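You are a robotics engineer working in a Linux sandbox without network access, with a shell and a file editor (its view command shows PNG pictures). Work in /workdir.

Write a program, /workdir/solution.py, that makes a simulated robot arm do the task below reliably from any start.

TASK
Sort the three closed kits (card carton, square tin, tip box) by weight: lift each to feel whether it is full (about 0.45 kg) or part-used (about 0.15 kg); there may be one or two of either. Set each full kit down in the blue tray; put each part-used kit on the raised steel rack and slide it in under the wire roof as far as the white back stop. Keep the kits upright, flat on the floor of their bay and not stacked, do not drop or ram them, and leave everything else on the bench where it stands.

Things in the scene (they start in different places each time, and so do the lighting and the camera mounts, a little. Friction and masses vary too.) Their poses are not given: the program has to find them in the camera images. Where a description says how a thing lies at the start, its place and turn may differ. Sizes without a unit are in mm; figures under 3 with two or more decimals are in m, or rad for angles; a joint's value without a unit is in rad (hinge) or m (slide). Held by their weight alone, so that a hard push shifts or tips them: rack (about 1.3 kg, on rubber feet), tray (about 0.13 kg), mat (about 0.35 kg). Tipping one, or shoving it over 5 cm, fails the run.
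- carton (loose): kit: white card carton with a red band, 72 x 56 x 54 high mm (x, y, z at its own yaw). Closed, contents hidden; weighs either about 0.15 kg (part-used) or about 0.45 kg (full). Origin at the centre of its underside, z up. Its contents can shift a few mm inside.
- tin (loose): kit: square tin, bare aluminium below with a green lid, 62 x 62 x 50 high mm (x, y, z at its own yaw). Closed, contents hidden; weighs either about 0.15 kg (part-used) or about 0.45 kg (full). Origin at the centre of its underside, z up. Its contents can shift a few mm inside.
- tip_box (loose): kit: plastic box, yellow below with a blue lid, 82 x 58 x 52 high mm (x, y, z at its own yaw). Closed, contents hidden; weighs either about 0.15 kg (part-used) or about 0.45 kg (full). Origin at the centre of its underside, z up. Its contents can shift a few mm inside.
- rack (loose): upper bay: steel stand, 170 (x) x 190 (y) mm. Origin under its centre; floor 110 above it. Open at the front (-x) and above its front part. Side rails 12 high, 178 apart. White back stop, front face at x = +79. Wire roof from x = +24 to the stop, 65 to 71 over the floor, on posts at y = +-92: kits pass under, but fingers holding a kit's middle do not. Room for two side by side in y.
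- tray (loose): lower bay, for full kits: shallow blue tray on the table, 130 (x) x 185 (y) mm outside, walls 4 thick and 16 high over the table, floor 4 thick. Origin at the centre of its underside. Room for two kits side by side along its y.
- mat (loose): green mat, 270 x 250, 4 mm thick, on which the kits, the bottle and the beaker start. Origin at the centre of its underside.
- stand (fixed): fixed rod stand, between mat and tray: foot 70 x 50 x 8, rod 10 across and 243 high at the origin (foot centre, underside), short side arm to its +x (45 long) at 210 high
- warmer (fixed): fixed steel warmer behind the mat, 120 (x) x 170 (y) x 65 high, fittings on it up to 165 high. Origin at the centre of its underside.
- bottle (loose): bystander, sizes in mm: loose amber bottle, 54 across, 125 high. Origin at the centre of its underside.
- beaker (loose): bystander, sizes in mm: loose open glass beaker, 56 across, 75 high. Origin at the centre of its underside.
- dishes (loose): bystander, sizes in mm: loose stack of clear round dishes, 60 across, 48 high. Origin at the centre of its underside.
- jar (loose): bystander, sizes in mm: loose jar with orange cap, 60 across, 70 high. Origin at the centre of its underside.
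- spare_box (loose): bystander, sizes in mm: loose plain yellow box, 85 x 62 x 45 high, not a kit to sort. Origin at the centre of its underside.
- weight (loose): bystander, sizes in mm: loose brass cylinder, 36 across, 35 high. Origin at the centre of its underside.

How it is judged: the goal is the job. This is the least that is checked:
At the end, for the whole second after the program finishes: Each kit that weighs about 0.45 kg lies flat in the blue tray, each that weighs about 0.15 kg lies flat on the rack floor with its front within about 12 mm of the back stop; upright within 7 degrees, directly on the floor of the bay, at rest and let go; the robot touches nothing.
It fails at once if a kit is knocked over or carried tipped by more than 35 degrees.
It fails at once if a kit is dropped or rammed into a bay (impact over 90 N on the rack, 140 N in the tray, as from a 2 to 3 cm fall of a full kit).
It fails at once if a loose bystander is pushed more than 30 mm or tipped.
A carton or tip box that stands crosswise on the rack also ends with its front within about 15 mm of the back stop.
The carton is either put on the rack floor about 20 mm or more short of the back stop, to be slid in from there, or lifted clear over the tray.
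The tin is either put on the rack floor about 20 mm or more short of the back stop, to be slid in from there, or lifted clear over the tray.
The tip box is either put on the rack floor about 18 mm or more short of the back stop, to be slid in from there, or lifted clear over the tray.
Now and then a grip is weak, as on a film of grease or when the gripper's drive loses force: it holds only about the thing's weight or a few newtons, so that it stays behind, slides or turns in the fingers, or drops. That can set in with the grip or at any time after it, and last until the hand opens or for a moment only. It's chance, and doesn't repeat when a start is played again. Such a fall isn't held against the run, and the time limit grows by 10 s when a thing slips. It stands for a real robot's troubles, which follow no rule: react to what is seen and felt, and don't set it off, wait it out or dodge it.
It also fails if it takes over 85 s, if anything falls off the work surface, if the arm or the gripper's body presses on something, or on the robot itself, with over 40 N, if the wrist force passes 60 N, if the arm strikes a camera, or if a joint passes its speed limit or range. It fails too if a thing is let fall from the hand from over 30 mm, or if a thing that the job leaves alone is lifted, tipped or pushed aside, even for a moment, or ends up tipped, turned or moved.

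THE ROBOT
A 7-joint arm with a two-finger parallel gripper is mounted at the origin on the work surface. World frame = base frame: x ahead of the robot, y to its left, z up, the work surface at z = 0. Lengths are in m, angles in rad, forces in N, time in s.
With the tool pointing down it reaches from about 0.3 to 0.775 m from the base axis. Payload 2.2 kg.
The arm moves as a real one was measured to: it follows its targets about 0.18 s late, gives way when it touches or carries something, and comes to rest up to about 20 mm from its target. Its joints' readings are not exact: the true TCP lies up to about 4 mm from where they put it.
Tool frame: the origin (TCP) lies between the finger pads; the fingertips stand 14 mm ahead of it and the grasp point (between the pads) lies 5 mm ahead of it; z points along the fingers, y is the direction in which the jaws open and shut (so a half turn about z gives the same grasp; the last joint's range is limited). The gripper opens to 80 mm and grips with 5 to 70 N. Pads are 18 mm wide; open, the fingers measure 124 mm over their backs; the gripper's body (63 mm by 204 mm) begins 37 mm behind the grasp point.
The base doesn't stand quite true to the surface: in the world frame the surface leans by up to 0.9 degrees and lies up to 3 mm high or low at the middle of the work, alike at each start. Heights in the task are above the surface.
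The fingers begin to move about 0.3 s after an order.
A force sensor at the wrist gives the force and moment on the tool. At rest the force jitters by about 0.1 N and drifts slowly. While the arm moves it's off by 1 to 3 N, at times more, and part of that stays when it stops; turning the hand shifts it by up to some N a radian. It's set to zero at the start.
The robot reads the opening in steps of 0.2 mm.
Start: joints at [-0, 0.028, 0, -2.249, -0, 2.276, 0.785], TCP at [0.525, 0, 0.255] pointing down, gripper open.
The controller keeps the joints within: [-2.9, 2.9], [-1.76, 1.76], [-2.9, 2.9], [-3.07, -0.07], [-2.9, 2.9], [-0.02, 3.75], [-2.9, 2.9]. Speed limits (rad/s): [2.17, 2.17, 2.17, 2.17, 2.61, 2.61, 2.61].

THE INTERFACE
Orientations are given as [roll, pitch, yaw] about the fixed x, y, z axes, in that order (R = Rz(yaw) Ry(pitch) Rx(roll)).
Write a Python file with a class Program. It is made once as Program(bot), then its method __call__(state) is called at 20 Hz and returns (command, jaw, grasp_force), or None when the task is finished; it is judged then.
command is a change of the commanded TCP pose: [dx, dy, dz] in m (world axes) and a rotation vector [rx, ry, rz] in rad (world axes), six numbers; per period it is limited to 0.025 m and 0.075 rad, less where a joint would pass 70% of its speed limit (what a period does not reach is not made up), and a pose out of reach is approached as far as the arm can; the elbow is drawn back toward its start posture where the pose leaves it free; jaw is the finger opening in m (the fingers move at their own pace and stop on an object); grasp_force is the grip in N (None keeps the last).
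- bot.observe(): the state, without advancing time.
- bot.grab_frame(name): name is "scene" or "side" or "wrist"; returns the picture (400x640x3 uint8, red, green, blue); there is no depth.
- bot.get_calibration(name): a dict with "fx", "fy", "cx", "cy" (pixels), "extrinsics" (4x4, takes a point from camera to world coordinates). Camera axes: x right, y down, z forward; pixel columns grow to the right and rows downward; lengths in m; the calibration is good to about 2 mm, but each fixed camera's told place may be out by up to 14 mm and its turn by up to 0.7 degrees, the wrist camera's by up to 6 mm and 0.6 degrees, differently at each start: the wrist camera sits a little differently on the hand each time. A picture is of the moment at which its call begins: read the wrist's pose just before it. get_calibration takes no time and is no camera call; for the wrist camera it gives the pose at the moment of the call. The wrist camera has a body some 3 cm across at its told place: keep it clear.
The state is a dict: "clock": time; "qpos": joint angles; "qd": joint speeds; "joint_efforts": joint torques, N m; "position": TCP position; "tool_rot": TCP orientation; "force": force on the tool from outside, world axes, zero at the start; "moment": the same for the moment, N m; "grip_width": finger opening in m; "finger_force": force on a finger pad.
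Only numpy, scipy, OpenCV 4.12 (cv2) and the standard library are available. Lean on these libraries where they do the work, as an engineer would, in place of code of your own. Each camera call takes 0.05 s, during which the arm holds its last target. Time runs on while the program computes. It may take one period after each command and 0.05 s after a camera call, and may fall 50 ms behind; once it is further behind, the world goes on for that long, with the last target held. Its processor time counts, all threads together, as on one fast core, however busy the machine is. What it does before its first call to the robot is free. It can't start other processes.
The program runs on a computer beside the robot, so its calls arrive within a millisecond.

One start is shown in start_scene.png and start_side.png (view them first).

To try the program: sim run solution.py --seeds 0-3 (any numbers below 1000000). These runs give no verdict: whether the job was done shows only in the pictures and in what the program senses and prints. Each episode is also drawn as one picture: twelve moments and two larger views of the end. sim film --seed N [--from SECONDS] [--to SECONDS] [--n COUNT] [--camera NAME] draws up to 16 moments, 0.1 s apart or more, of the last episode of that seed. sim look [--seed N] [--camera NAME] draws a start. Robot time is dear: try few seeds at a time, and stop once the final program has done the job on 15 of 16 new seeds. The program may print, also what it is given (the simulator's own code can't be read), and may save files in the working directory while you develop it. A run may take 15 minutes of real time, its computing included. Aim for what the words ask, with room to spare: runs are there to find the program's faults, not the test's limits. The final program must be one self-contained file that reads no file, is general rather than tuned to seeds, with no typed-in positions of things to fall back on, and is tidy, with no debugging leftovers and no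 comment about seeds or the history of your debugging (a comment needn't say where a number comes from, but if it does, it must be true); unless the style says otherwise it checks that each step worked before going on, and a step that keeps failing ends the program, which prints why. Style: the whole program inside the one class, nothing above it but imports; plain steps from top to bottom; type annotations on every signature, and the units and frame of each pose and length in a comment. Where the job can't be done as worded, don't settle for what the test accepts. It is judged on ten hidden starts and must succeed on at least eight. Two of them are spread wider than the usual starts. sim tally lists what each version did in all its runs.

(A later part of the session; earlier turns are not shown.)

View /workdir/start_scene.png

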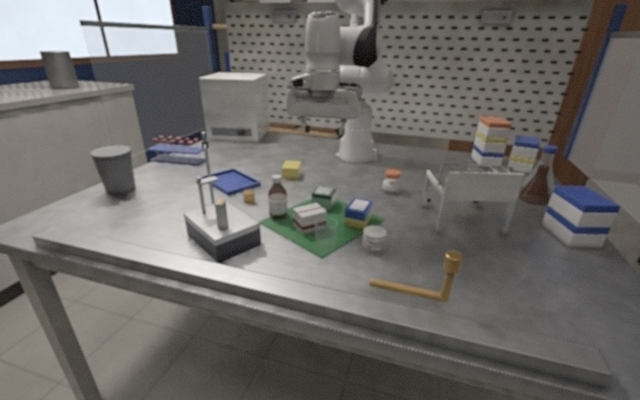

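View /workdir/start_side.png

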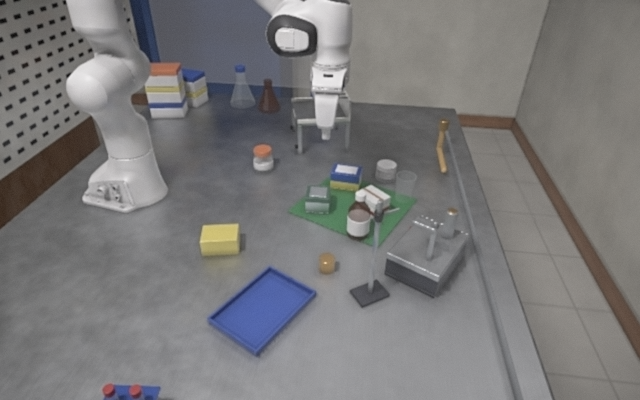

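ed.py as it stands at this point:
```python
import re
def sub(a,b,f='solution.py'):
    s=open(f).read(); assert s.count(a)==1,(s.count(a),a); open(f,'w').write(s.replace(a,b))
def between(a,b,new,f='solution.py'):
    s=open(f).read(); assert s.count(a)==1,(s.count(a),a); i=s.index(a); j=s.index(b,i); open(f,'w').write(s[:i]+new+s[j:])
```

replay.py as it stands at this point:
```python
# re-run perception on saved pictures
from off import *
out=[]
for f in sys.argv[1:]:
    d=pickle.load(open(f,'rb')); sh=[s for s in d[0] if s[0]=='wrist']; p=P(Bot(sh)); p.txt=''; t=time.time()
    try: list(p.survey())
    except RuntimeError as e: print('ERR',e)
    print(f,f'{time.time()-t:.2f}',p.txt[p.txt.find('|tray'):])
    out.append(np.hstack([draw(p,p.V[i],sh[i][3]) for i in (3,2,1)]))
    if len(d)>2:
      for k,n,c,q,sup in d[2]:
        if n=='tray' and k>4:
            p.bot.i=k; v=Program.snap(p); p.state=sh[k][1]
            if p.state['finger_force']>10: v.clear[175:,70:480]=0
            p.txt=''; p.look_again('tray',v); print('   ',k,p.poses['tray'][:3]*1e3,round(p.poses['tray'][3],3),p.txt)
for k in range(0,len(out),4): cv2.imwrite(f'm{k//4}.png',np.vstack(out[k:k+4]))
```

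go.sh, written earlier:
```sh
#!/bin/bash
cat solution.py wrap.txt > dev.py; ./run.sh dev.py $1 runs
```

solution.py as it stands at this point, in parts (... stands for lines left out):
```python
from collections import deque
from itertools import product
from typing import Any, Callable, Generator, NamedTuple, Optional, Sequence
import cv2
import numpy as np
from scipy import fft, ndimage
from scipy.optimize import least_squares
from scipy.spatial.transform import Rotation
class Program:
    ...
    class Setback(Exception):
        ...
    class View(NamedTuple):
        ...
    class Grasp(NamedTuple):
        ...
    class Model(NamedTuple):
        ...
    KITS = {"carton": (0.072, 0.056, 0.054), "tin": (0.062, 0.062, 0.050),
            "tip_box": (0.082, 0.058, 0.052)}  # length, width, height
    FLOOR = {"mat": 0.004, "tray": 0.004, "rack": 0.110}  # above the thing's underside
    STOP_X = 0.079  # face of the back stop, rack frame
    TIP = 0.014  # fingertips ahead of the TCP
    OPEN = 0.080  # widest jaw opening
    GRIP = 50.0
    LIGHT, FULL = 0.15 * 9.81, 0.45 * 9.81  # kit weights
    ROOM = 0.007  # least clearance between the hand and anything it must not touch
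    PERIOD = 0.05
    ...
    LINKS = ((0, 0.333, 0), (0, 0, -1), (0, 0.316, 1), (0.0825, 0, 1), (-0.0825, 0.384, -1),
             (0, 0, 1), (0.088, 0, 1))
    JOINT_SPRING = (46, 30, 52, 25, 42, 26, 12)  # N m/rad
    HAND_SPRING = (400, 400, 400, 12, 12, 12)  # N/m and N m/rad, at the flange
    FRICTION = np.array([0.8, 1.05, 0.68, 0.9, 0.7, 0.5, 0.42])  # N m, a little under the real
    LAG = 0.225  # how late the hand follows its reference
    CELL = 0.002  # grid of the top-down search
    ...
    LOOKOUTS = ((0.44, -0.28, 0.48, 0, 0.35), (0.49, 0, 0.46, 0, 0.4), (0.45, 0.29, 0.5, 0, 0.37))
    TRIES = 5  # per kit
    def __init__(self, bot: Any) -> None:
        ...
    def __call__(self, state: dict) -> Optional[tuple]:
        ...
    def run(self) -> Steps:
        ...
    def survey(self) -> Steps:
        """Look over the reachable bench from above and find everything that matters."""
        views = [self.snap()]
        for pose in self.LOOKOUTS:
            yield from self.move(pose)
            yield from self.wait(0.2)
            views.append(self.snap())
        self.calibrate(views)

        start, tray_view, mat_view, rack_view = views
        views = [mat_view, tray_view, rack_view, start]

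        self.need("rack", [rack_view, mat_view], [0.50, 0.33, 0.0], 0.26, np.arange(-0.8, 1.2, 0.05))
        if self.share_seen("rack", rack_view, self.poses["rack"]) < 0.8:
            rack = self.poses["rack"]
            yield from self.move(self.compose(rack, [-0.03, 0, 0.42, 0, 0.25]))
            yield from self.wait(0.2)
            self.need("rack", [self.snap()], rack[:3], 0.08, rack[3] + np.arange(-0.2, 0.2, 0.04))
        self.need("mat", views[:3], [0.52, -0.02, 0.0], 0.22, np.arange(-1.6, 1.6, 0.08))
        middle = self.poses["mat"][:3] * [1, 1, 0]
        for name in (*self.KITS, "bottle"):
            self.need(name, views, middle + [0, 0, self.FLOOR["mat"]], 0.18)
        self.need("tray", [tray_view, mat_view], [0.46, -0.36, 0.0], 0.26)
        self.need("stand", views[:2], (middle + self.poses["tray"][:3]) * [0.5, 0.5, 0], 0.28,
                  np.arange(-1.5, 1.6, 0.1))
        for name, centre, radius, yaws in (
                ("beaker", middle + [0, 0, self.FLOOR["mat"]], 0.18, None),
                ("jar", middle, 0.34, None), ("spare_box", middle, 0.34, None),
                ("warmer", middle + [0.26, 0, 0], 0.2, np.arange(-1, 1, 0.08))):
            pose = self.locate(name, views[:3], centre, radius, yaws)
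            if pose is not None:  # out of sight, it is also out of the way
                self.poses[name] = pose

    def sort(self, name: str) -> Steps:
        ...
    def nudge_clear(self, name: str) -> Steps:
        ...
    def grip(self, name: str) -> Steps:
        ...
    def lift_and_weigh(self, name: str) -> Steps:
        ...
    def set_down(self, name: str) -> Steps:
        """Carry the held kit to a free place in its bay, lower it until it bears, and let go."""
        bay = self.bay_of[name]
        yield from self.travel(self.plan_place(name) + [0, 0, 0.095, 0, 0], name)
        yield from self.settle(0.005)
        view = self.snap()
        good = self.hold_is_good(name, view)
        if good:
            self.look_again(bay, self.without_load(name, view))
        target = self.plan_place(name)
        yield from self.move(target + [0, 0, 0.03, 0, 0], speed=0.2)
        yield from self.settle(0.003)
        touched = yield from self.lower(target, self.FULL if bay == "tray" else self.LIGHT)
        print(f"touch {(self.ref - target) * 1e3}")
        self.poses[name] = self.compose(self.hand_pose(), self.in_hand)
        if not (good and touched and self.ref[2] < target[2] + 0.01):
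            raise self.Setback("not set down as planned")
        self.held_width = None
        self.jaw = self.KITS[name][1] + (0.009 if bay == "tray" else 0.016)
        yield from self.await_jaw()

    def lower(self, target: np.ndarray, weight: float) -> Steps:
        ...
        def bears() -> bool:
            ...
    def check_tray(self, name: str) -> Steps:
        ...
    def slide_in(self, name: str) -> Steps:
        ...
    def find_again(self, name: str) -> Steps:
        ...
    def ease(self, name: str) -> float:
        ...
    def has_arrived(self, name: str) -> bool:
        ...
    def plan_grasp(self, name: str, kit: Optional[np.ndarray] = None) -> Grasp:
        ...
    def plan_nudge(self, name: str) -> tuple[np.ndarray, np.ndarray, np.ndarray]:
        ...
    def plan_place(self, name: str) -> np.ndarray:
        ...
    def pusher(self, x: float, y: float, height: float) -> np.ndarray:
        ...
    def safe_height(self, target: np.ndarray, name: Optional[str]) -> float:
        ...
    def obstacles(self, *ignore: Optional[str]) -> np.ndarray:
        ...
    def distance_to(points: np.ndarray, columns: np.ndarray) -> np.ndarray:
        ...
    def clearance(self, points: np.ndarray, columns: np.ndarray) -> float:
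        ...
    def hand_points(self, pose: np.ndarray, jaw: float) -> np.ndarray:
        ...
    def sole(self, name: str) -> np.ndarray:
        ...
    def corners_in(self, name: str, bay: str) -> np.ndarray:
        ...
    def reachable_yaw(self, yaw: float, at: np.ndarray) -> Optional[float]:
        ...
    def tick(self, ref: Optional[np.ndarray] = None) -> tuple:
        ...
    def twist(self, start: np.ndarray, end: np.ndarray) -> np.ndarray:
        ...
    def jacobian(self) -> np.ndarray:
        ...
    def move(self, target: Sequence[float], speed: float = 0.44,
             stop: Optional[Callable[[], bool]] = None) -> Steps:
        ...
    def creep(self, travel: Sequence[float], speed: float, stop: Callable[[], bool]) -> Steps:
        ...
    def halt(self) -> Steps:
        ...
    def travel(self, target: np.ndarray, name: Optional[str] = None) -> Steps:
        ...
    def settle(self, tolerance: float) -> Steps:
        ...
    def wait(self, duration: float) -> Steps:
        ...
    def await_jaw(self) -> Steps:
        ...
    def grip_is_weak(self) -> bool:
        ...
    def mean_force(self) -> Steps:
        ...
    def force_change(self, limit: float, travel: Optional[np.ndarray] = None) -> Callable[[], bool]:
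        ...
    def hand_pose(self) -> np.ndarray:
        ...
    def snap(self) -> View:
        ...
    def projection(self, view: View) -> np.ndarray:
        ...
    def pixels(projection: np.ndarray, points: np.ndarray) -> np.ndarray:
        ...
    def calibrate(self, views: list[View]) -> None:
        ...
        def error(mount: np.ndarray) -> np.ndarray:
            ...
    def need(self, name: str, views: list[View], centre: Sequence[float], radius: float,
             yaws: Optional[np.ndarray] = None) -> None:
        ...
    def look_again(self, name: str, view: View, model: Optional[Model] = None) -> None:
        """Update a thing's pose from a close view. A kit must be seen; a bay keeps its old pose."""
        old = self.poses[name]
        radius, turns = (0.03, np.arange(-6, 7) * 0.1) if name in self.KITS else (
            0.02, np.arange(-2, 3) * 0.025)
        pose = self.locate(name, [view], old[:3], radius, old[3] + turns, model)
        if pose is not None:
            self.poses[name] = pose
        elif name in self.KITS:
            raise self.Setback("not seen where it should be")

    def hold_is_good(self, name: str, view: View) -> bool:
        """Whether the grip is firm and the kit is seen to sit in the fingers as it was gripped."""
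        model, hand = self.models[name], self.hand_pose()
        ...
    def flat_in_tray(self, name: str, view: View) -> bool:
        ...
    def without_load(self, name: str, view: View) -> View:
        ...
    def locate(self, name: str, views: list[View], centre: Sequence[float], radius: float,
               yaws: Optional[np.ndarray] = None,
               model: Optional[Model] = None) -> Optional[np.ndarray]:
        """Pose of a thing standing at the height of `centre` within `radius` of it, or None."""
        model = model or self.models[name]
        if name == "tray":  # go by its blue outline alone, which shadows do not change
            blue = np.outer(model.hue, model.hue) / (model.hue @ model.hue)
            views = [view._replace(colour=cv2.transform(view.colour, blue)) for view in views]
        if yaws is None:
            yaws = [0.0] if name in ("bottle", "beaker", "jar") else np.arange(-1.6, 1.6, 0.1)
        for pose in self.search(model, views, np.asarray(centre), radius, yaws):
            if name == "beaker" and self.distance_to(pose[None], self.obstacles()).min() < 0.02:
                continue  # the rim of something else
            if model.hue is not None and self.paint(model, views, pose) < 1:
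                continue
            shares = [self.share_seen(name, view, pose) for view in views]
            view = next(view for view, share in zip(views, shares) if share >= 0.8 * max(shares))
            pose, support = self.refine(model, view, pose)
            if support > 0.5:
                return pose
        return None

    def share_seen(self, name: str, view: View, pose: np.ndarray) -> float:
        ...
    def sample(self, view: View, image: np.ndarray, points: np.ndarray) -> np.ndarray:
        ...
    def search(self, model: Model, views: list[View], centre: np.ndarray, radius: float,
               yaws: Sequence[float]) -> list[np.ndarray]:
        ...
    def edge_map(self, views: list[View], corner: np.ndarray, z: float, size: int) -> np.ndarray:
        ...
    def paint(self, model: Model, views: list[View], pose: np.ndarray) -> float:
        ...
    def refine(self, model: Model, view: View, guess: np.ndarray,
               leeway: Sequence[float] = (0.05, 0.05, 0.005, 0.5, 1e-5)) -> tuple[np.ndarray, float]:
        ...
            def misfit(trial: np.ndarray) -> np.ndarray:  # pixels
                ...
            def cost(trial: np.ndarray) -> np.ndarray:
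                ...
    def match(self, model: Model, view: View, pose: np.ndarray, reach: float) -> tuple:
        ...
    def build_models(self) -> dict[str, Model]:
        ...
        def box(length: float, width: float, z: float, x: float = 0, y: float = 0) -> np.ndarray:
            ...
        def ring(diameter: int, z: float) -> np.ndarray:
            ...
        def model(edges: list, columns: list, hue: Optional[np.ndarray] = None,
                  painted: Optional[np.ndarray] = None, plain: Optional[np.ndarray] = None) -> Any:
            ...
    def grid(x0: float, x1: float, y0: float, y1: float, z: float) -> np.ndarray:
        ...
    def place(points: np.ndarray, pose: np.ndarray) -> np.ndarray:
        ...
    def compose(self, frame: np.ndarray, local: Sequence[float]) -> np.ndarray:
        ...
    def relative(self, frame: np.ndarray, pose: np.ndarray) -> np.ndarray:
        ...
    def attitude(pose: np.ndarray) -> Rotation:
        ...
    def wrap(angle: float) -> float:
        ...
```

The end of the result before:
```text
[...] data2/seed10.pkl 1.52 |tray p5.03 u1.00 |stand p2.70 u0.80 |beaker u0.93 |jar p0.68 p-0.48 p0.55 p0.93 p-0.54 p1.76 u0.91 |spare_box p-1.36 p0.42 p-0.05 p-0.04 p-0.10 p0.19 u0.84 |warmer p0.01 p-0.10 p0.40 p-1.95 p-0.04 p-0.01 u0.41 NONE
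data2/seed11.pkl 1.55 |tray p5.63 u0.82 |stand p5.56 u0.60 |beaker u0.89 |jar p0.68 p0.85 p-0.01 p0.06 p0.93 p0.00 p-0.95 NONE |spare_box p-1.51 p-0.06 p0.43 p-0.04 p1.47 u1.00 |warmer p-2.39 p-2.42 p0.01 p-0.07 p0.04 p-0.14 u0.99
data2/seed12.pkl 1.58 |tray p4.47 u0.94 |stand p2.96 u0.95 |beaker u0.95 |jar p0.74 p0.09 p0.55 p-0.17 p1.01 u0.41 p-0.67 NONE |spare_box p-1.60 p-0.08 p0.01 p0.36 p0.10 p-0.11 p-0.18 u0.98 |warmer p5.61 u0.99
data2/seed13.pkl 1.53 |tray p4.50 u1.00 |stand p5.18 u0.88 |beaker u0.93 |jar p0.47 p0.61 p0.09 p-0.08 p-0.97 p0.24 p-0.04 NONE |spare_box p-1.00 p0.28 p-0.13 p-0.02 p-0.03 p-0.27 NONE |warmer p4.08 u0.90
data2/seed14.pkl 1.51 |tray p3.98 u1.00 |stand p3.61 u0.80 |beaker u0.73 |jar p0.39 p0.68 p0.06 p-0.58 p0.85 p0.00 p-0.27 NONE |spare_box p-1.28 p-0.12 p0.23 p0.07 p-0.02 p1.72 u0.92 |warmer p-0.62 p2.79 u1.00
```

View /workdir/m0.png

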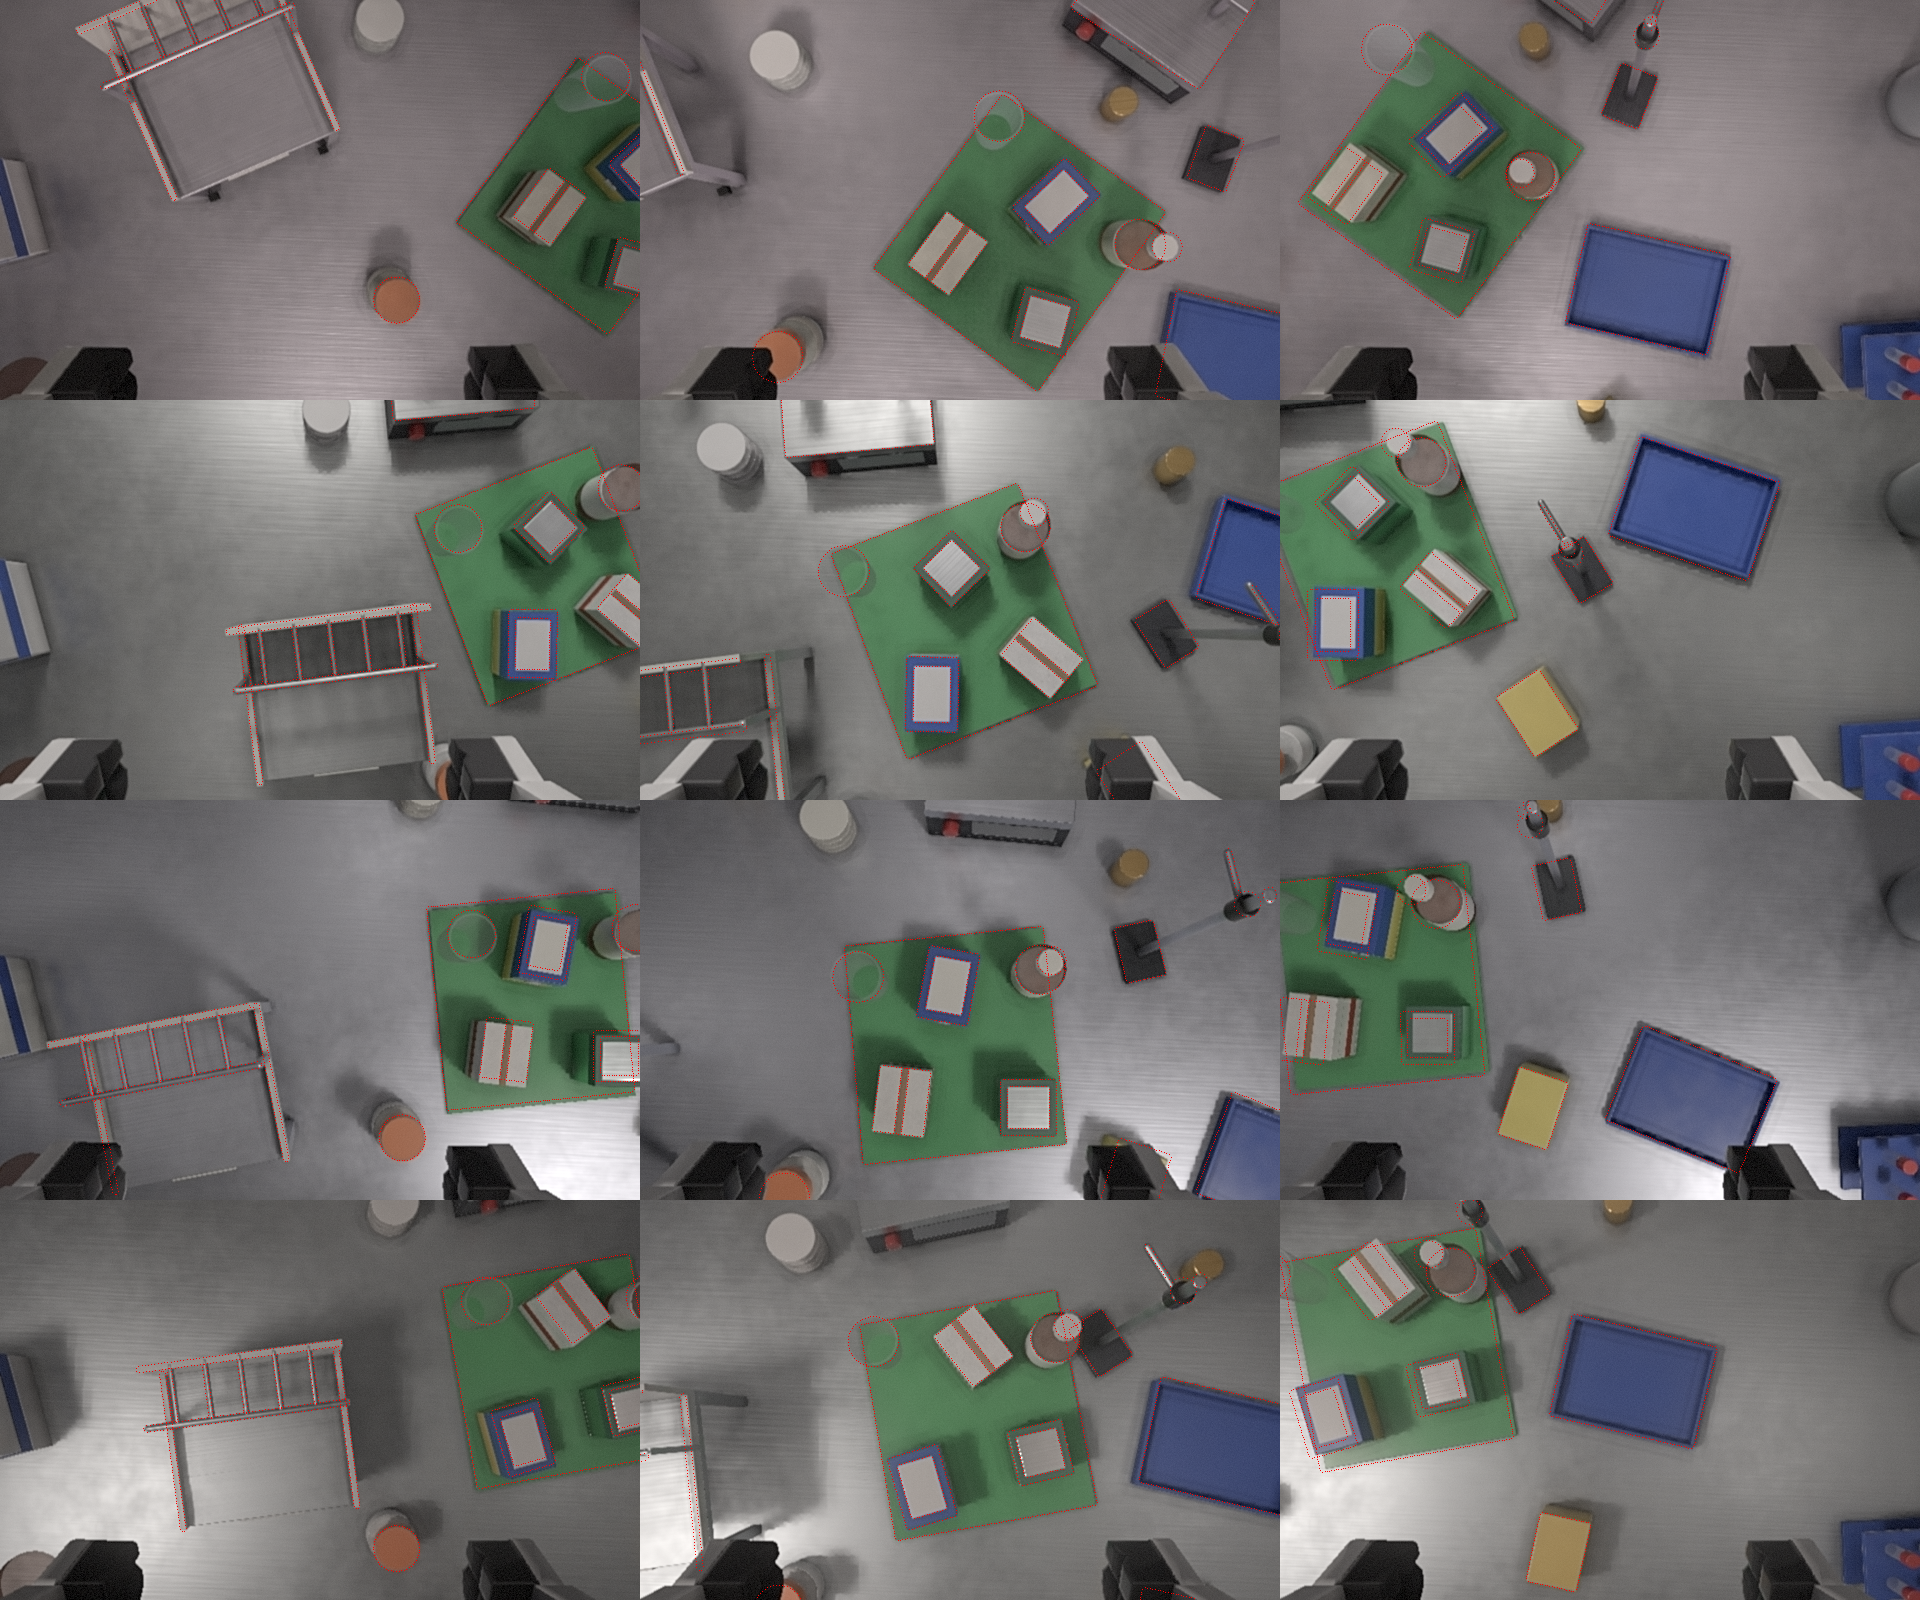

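```bash
cd /workdir; cat > e6.py <<'E'
from ed import *
between('        if name == "tray":  # go by','        if yaws is None','''        if name == "tray":  # go by its blue outline alone, which shading does not change
            views = [view._replace(colour=np.outer(np.minimum(view.colour @ self.BLUE, 0.7), self.BLUE)
                                   .reshape(view.colour.shape)) for view in views]
''')
sub("    TRIES = 5","    BLUE = np.array([-1, -1, 2], np.float32) / 6 ** 0.5  # direction in log RGB\n    TRIES = 5")
between('        radius, turns = (0.03','        if pose is not None:\n            self.poses[name] = pose\n        elif','''        if name in self.KITS:
            pose = self.locate(name, [view], old[:3], 0.03, old[3] + np.arange(-6, 7) * 0.1, model)
        else:  # kits may cover a bay's colour
            pose = self.locate(name, [view], old[:3], 0.02, old[3] + np.arange(-2, 3) * 0.025,
                               self.models[name]._replace(hue=None))
''')
sub('''        yield from self.travel(self.plan_place(name) + [0, 0, 0.095, 0, 0], name)
''','''        hover = self.plan_place(name) + [0, 0, 0.095, 0, 0]
        if bay == "tray":  # nearer the middle, where both end walls are in view
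            hover[:2] += 0.4 * (self.poses[bay] - hover)[:2]
        yield from self.travel(hover, name)
''')
E
python3 e6.py; OMP_NUM_THREADS=1 python3 replay.py runs_a/seed{6,7,8}.pkl | cut -c1-100;  ./go.sh 6-9
```

```text
runs_a/seed6.pkl 1.65 |tray p3.65 u1.00 |stand p5.49 u0.85 |beaker u0.93 |jar p0.63 p1.78 u1.00 |spa
    9 [ 363.6 -337.8    0.2] -0.208  |tray u1.00
    10 [ 362.4 -338.6    0.1] -0.211  |tray u0.89
    14 [ 363.9 -337.2   -0. ] -0.208  |tray u1.00
    15 [ 362.4 -338.5    0.2] -0.211  |tray u1.00
    19 [ 363.9 -337.1   -0. ] -0.208  |tray u1.00
    20 [ 362.4 -338.5   -0.1] -0.21  |tray u1.00
runs_a/seed7.pkl 1.67 |tray p3.64 u1.00 |stand p4.84 u0.71 |beaker u0.84 |jar p0.40 p-0.27 p0.76 p0.
    10 [ 599.2 -392.     6. ] -0.304  |tray u1.00
    11 [ 597.6 -395.     0. ] -0.315  |tray u0.89
    15 [ 599.5 -392.7   -0.6] -0.309  |tray u1.00
    16 [ 597.9 -394.5   -0.2] -0.314  |tray u0.88
runs_a/seed8.pkl 1.49 |tray p3.34 u0.99 |stand p5.31 u0.87 |beaker u0.69 |jar p1.84 u1.00 |spare_box
    6 [ 350.7 -398.2   -0.1] -0.36  |tray u1.00
    7 [ 349.9 -398.9    0.7] -0.367  |tray u1.00
    10 [ 347.5 -413.1    0.7] -0.361  |tray u0.76
    11 [ 352.  -399.4    0. ] -0.364  |tray u0.79
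seed 6: ran (72.1 s, 1.4 s of it while the program computed)
  peaks (forces smoothed over 0.04 s; joint_speed as a share of its limit): {'wrist_N': 10.84, 'joint_speed': 0.71}
    carton: put back: poorly held, or its weight unclear
    carton: weighs 5.40 N
    hold [-2.04  1.37 -1.89  2.97 -8.61] 1.0
    place room 0.0487
    hold [-2.68  0.47 -1.72  4.33 -1.28] 1.0
    place room 0.0442
    touch [0.76 0.5  2.29 0.   0.  ]
    tray [36.39 75.36] 8.572962924052314 [0.02 0.  ]
    carton: in the tray at 23.0 s
    tin: weighs 4.64 N
    hold [  1.7   -0.16   5.06   4.   -19.06] 1.0
    place room 0.0073
    hold [  1.47  -0.11   4.26   7.29 -13.58] 1.0
    place room 0.0060
    touch [1.21 0.84 0.1  0.   0.  ]
    tray [31.61 78.26] 5.154511541110259 [-0.04 -0.01]
    tin: in the tray at 33.2 s
    tip_box: weighs 1.80 N
    hold [-0.75  0.69  0.44  2.32  6.13] 1.0
    place room 0.1833
    hold [ -0.53   1.23   3.07  10.55 -25.21] 0.96
    place room 0.1812
    touch [ 0.19 -0.28 13.93  0.    0.  ]
    tip_box: not set down as planned
    gap 0.0524
    tip_box: 0.052 m short of the back stop
    tip_box: weighs 2.66 N
    hold [ -2.74  -1.81  -2.68   4.7  -42.46] 0.72
    place room 0.1810
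    hold [  0.7    2.18   3.51  -4.69 -27.39] 0.8
    place room 0.1821
    touch [ 0.2  -0.39  0.61  0.    0.  ]
    hit True [  2.02   0.05  -0.16  -0.34 474.9 ]
    gap -0.0004
    tip_box: in the rack at 70.8 s
seed 7: ran (55.05 s, 1.15 s of it while the program computed)
  peaks (forces smoothed over 0.04 s; joint_speed as a share of its limit): {'wrist_N': 6.84, 'joint_speed': 0.71}
    tip_box: weighs 1.31 N
    hold [0.25 0.15 0.05 5.79 0.52] 1.0
    place room 0.0929
    hold [ 0.43  0.24 -0.32  7.4   4.38] 1.0
    place room 0.0921
    touch [ 0.68 -1.12  2.    0.    0.  ]
    hit True [ -0.83   0.16  -0.07  -8.6  473.81]
    gap -0.0000
    tip_box: in the rack at 20.1 s
    tin: weighs 5.06 N
    hold [-1.89  1.38 -4.53  5.35 41.33] 1.0
    place room 0.0096
    hold [  4.6    0.34   4.41  14.46 -32.99] 1.0
    place room 0.0124
    touch [ 0.31 -0.36  0.43  0.    0.  ]
    tray [43.13 80.15] 5.9373532809771685 [-0.01 -0.04]
    tin: in the tray at 36.4 s
    carton: weighs 1.45 N
    hold [ -1.61  -1.56   0.57   6.21 -79.28] 1.0
    place room 0.0215
    hold [ -2.51  -0.22   0.3    7.15 -76.66] 1.0
    place room 0.0172
    touch [ 0.51 -0.47  2.69  0.    0.  ]
    hit True [ -0.3    0.49  -0.19  -7.89 474.4 ]
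    gap 0.0011
    carton: in the rack at 53.7 s
seed 8: ran (52.39 s, 1.09 s of it while the program computed)
  peaks (forces smoothed over 0.04 s; joint_speed as a share of its limit): {'wrist_N': 6.48, 'joint_speed': 0.65}
    carton: weighs 4.98 N
    hold [ -1.79   0.29  -0.82  -2.14 -11.24] 1.0
    place room 0.0339
    hold [-1.73  0.84 -0.95 -1.14 -3.41] 1.0
    place room 0.0336
    touch [0.54 0.89 6.65 0.   0.  ]
    tray [36.86 74.73] 7.998562105550962 [ 0.01 -0.  ]
    carton: in the tray at 17.5 s
    tin: weighs 4.84 N
    hold [  1.    -0.     3.27  -2.89 -13.41] 1.0
    place room 0.0067
    hold [  1.54  -0.21   4.59  -1.09 -21.74] 1.0
    place room 0.0054
    touch [1.03 0.77 2.11 0.   0.  ]
    tray [31.57 79.98] 4.866114526677614 [-0.01 -0.02]
    tin: in the tray at 28.1 s
    tip_box: weighs 1.44 N
    hold [ -0.73   0.84   0.77 -12.31   0.52] 1.0
    place room 0.0981
    hold [-1.38  0.23  0.66 -8.09 -3.06] 1.0
    place room 0.0989
    touch [ 1.01 -0.85  2.95  0.    0.  ]
    hit True [ -0.45  -0.92  -0.17   9.91 475.71]
    gap -0.0003
    tip_box: in the rack at 51.0 s
seed 9: ran (59.09 s, 0.99 s of it while the program computed)
  peaks (forces smoothed over 0.04 s; joint_speed as a share of its limit): {'wrist_N': 5.98, 'joint_speed': 0.65}
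    tip_box: weighs 1.66 N
    hold [0.2  0.02 1.17 2.8  0.51] 1.0
    place room 0.0666
    hold [-0.03  0.08  1.04 -0.34 -1.54] 0.98
    place room 0.0622
    touch [ 0.65 -0.66  3.48  0.    0.  ]
    hit True [ -1.06  -1.12  -0.21  12.14 476.52]
    gap 0.0018
    tip_box: in the rack at 20.7 s
    tin: weighs 3.77 N
    hold [  1.8    2.45   5.6    9.5  -21.16] 0.98
    place room 0.0565
    hold [  1.91   1.1    3.77   4.49 -10.  ] 1.0
    place room 0.0542
    touch [ 1.08 -0.14  0.57  0.    0.  ]
    tray [34.48 74.43] 4.336510226159651 [-0.   -0.02]
    tin: in the tray at 32.3 s
    carton: weighs 1.81 N
    hold [-0.16  0.08 -0.38  1.24 -6.41] 1.0
    place room 0.0195
    hold [ -0.45   0.03  -0.47   0.48 -10.43] 1.0
    place room 0.0184
    touch [ 0.37 -0.6   7.35  0.    0.  ]
    hit True [ -1.34  -0.72   0.13  -0.42 474.84]
    gap -0.0204
    carton: in the rack at 57.7 s
4 run
```

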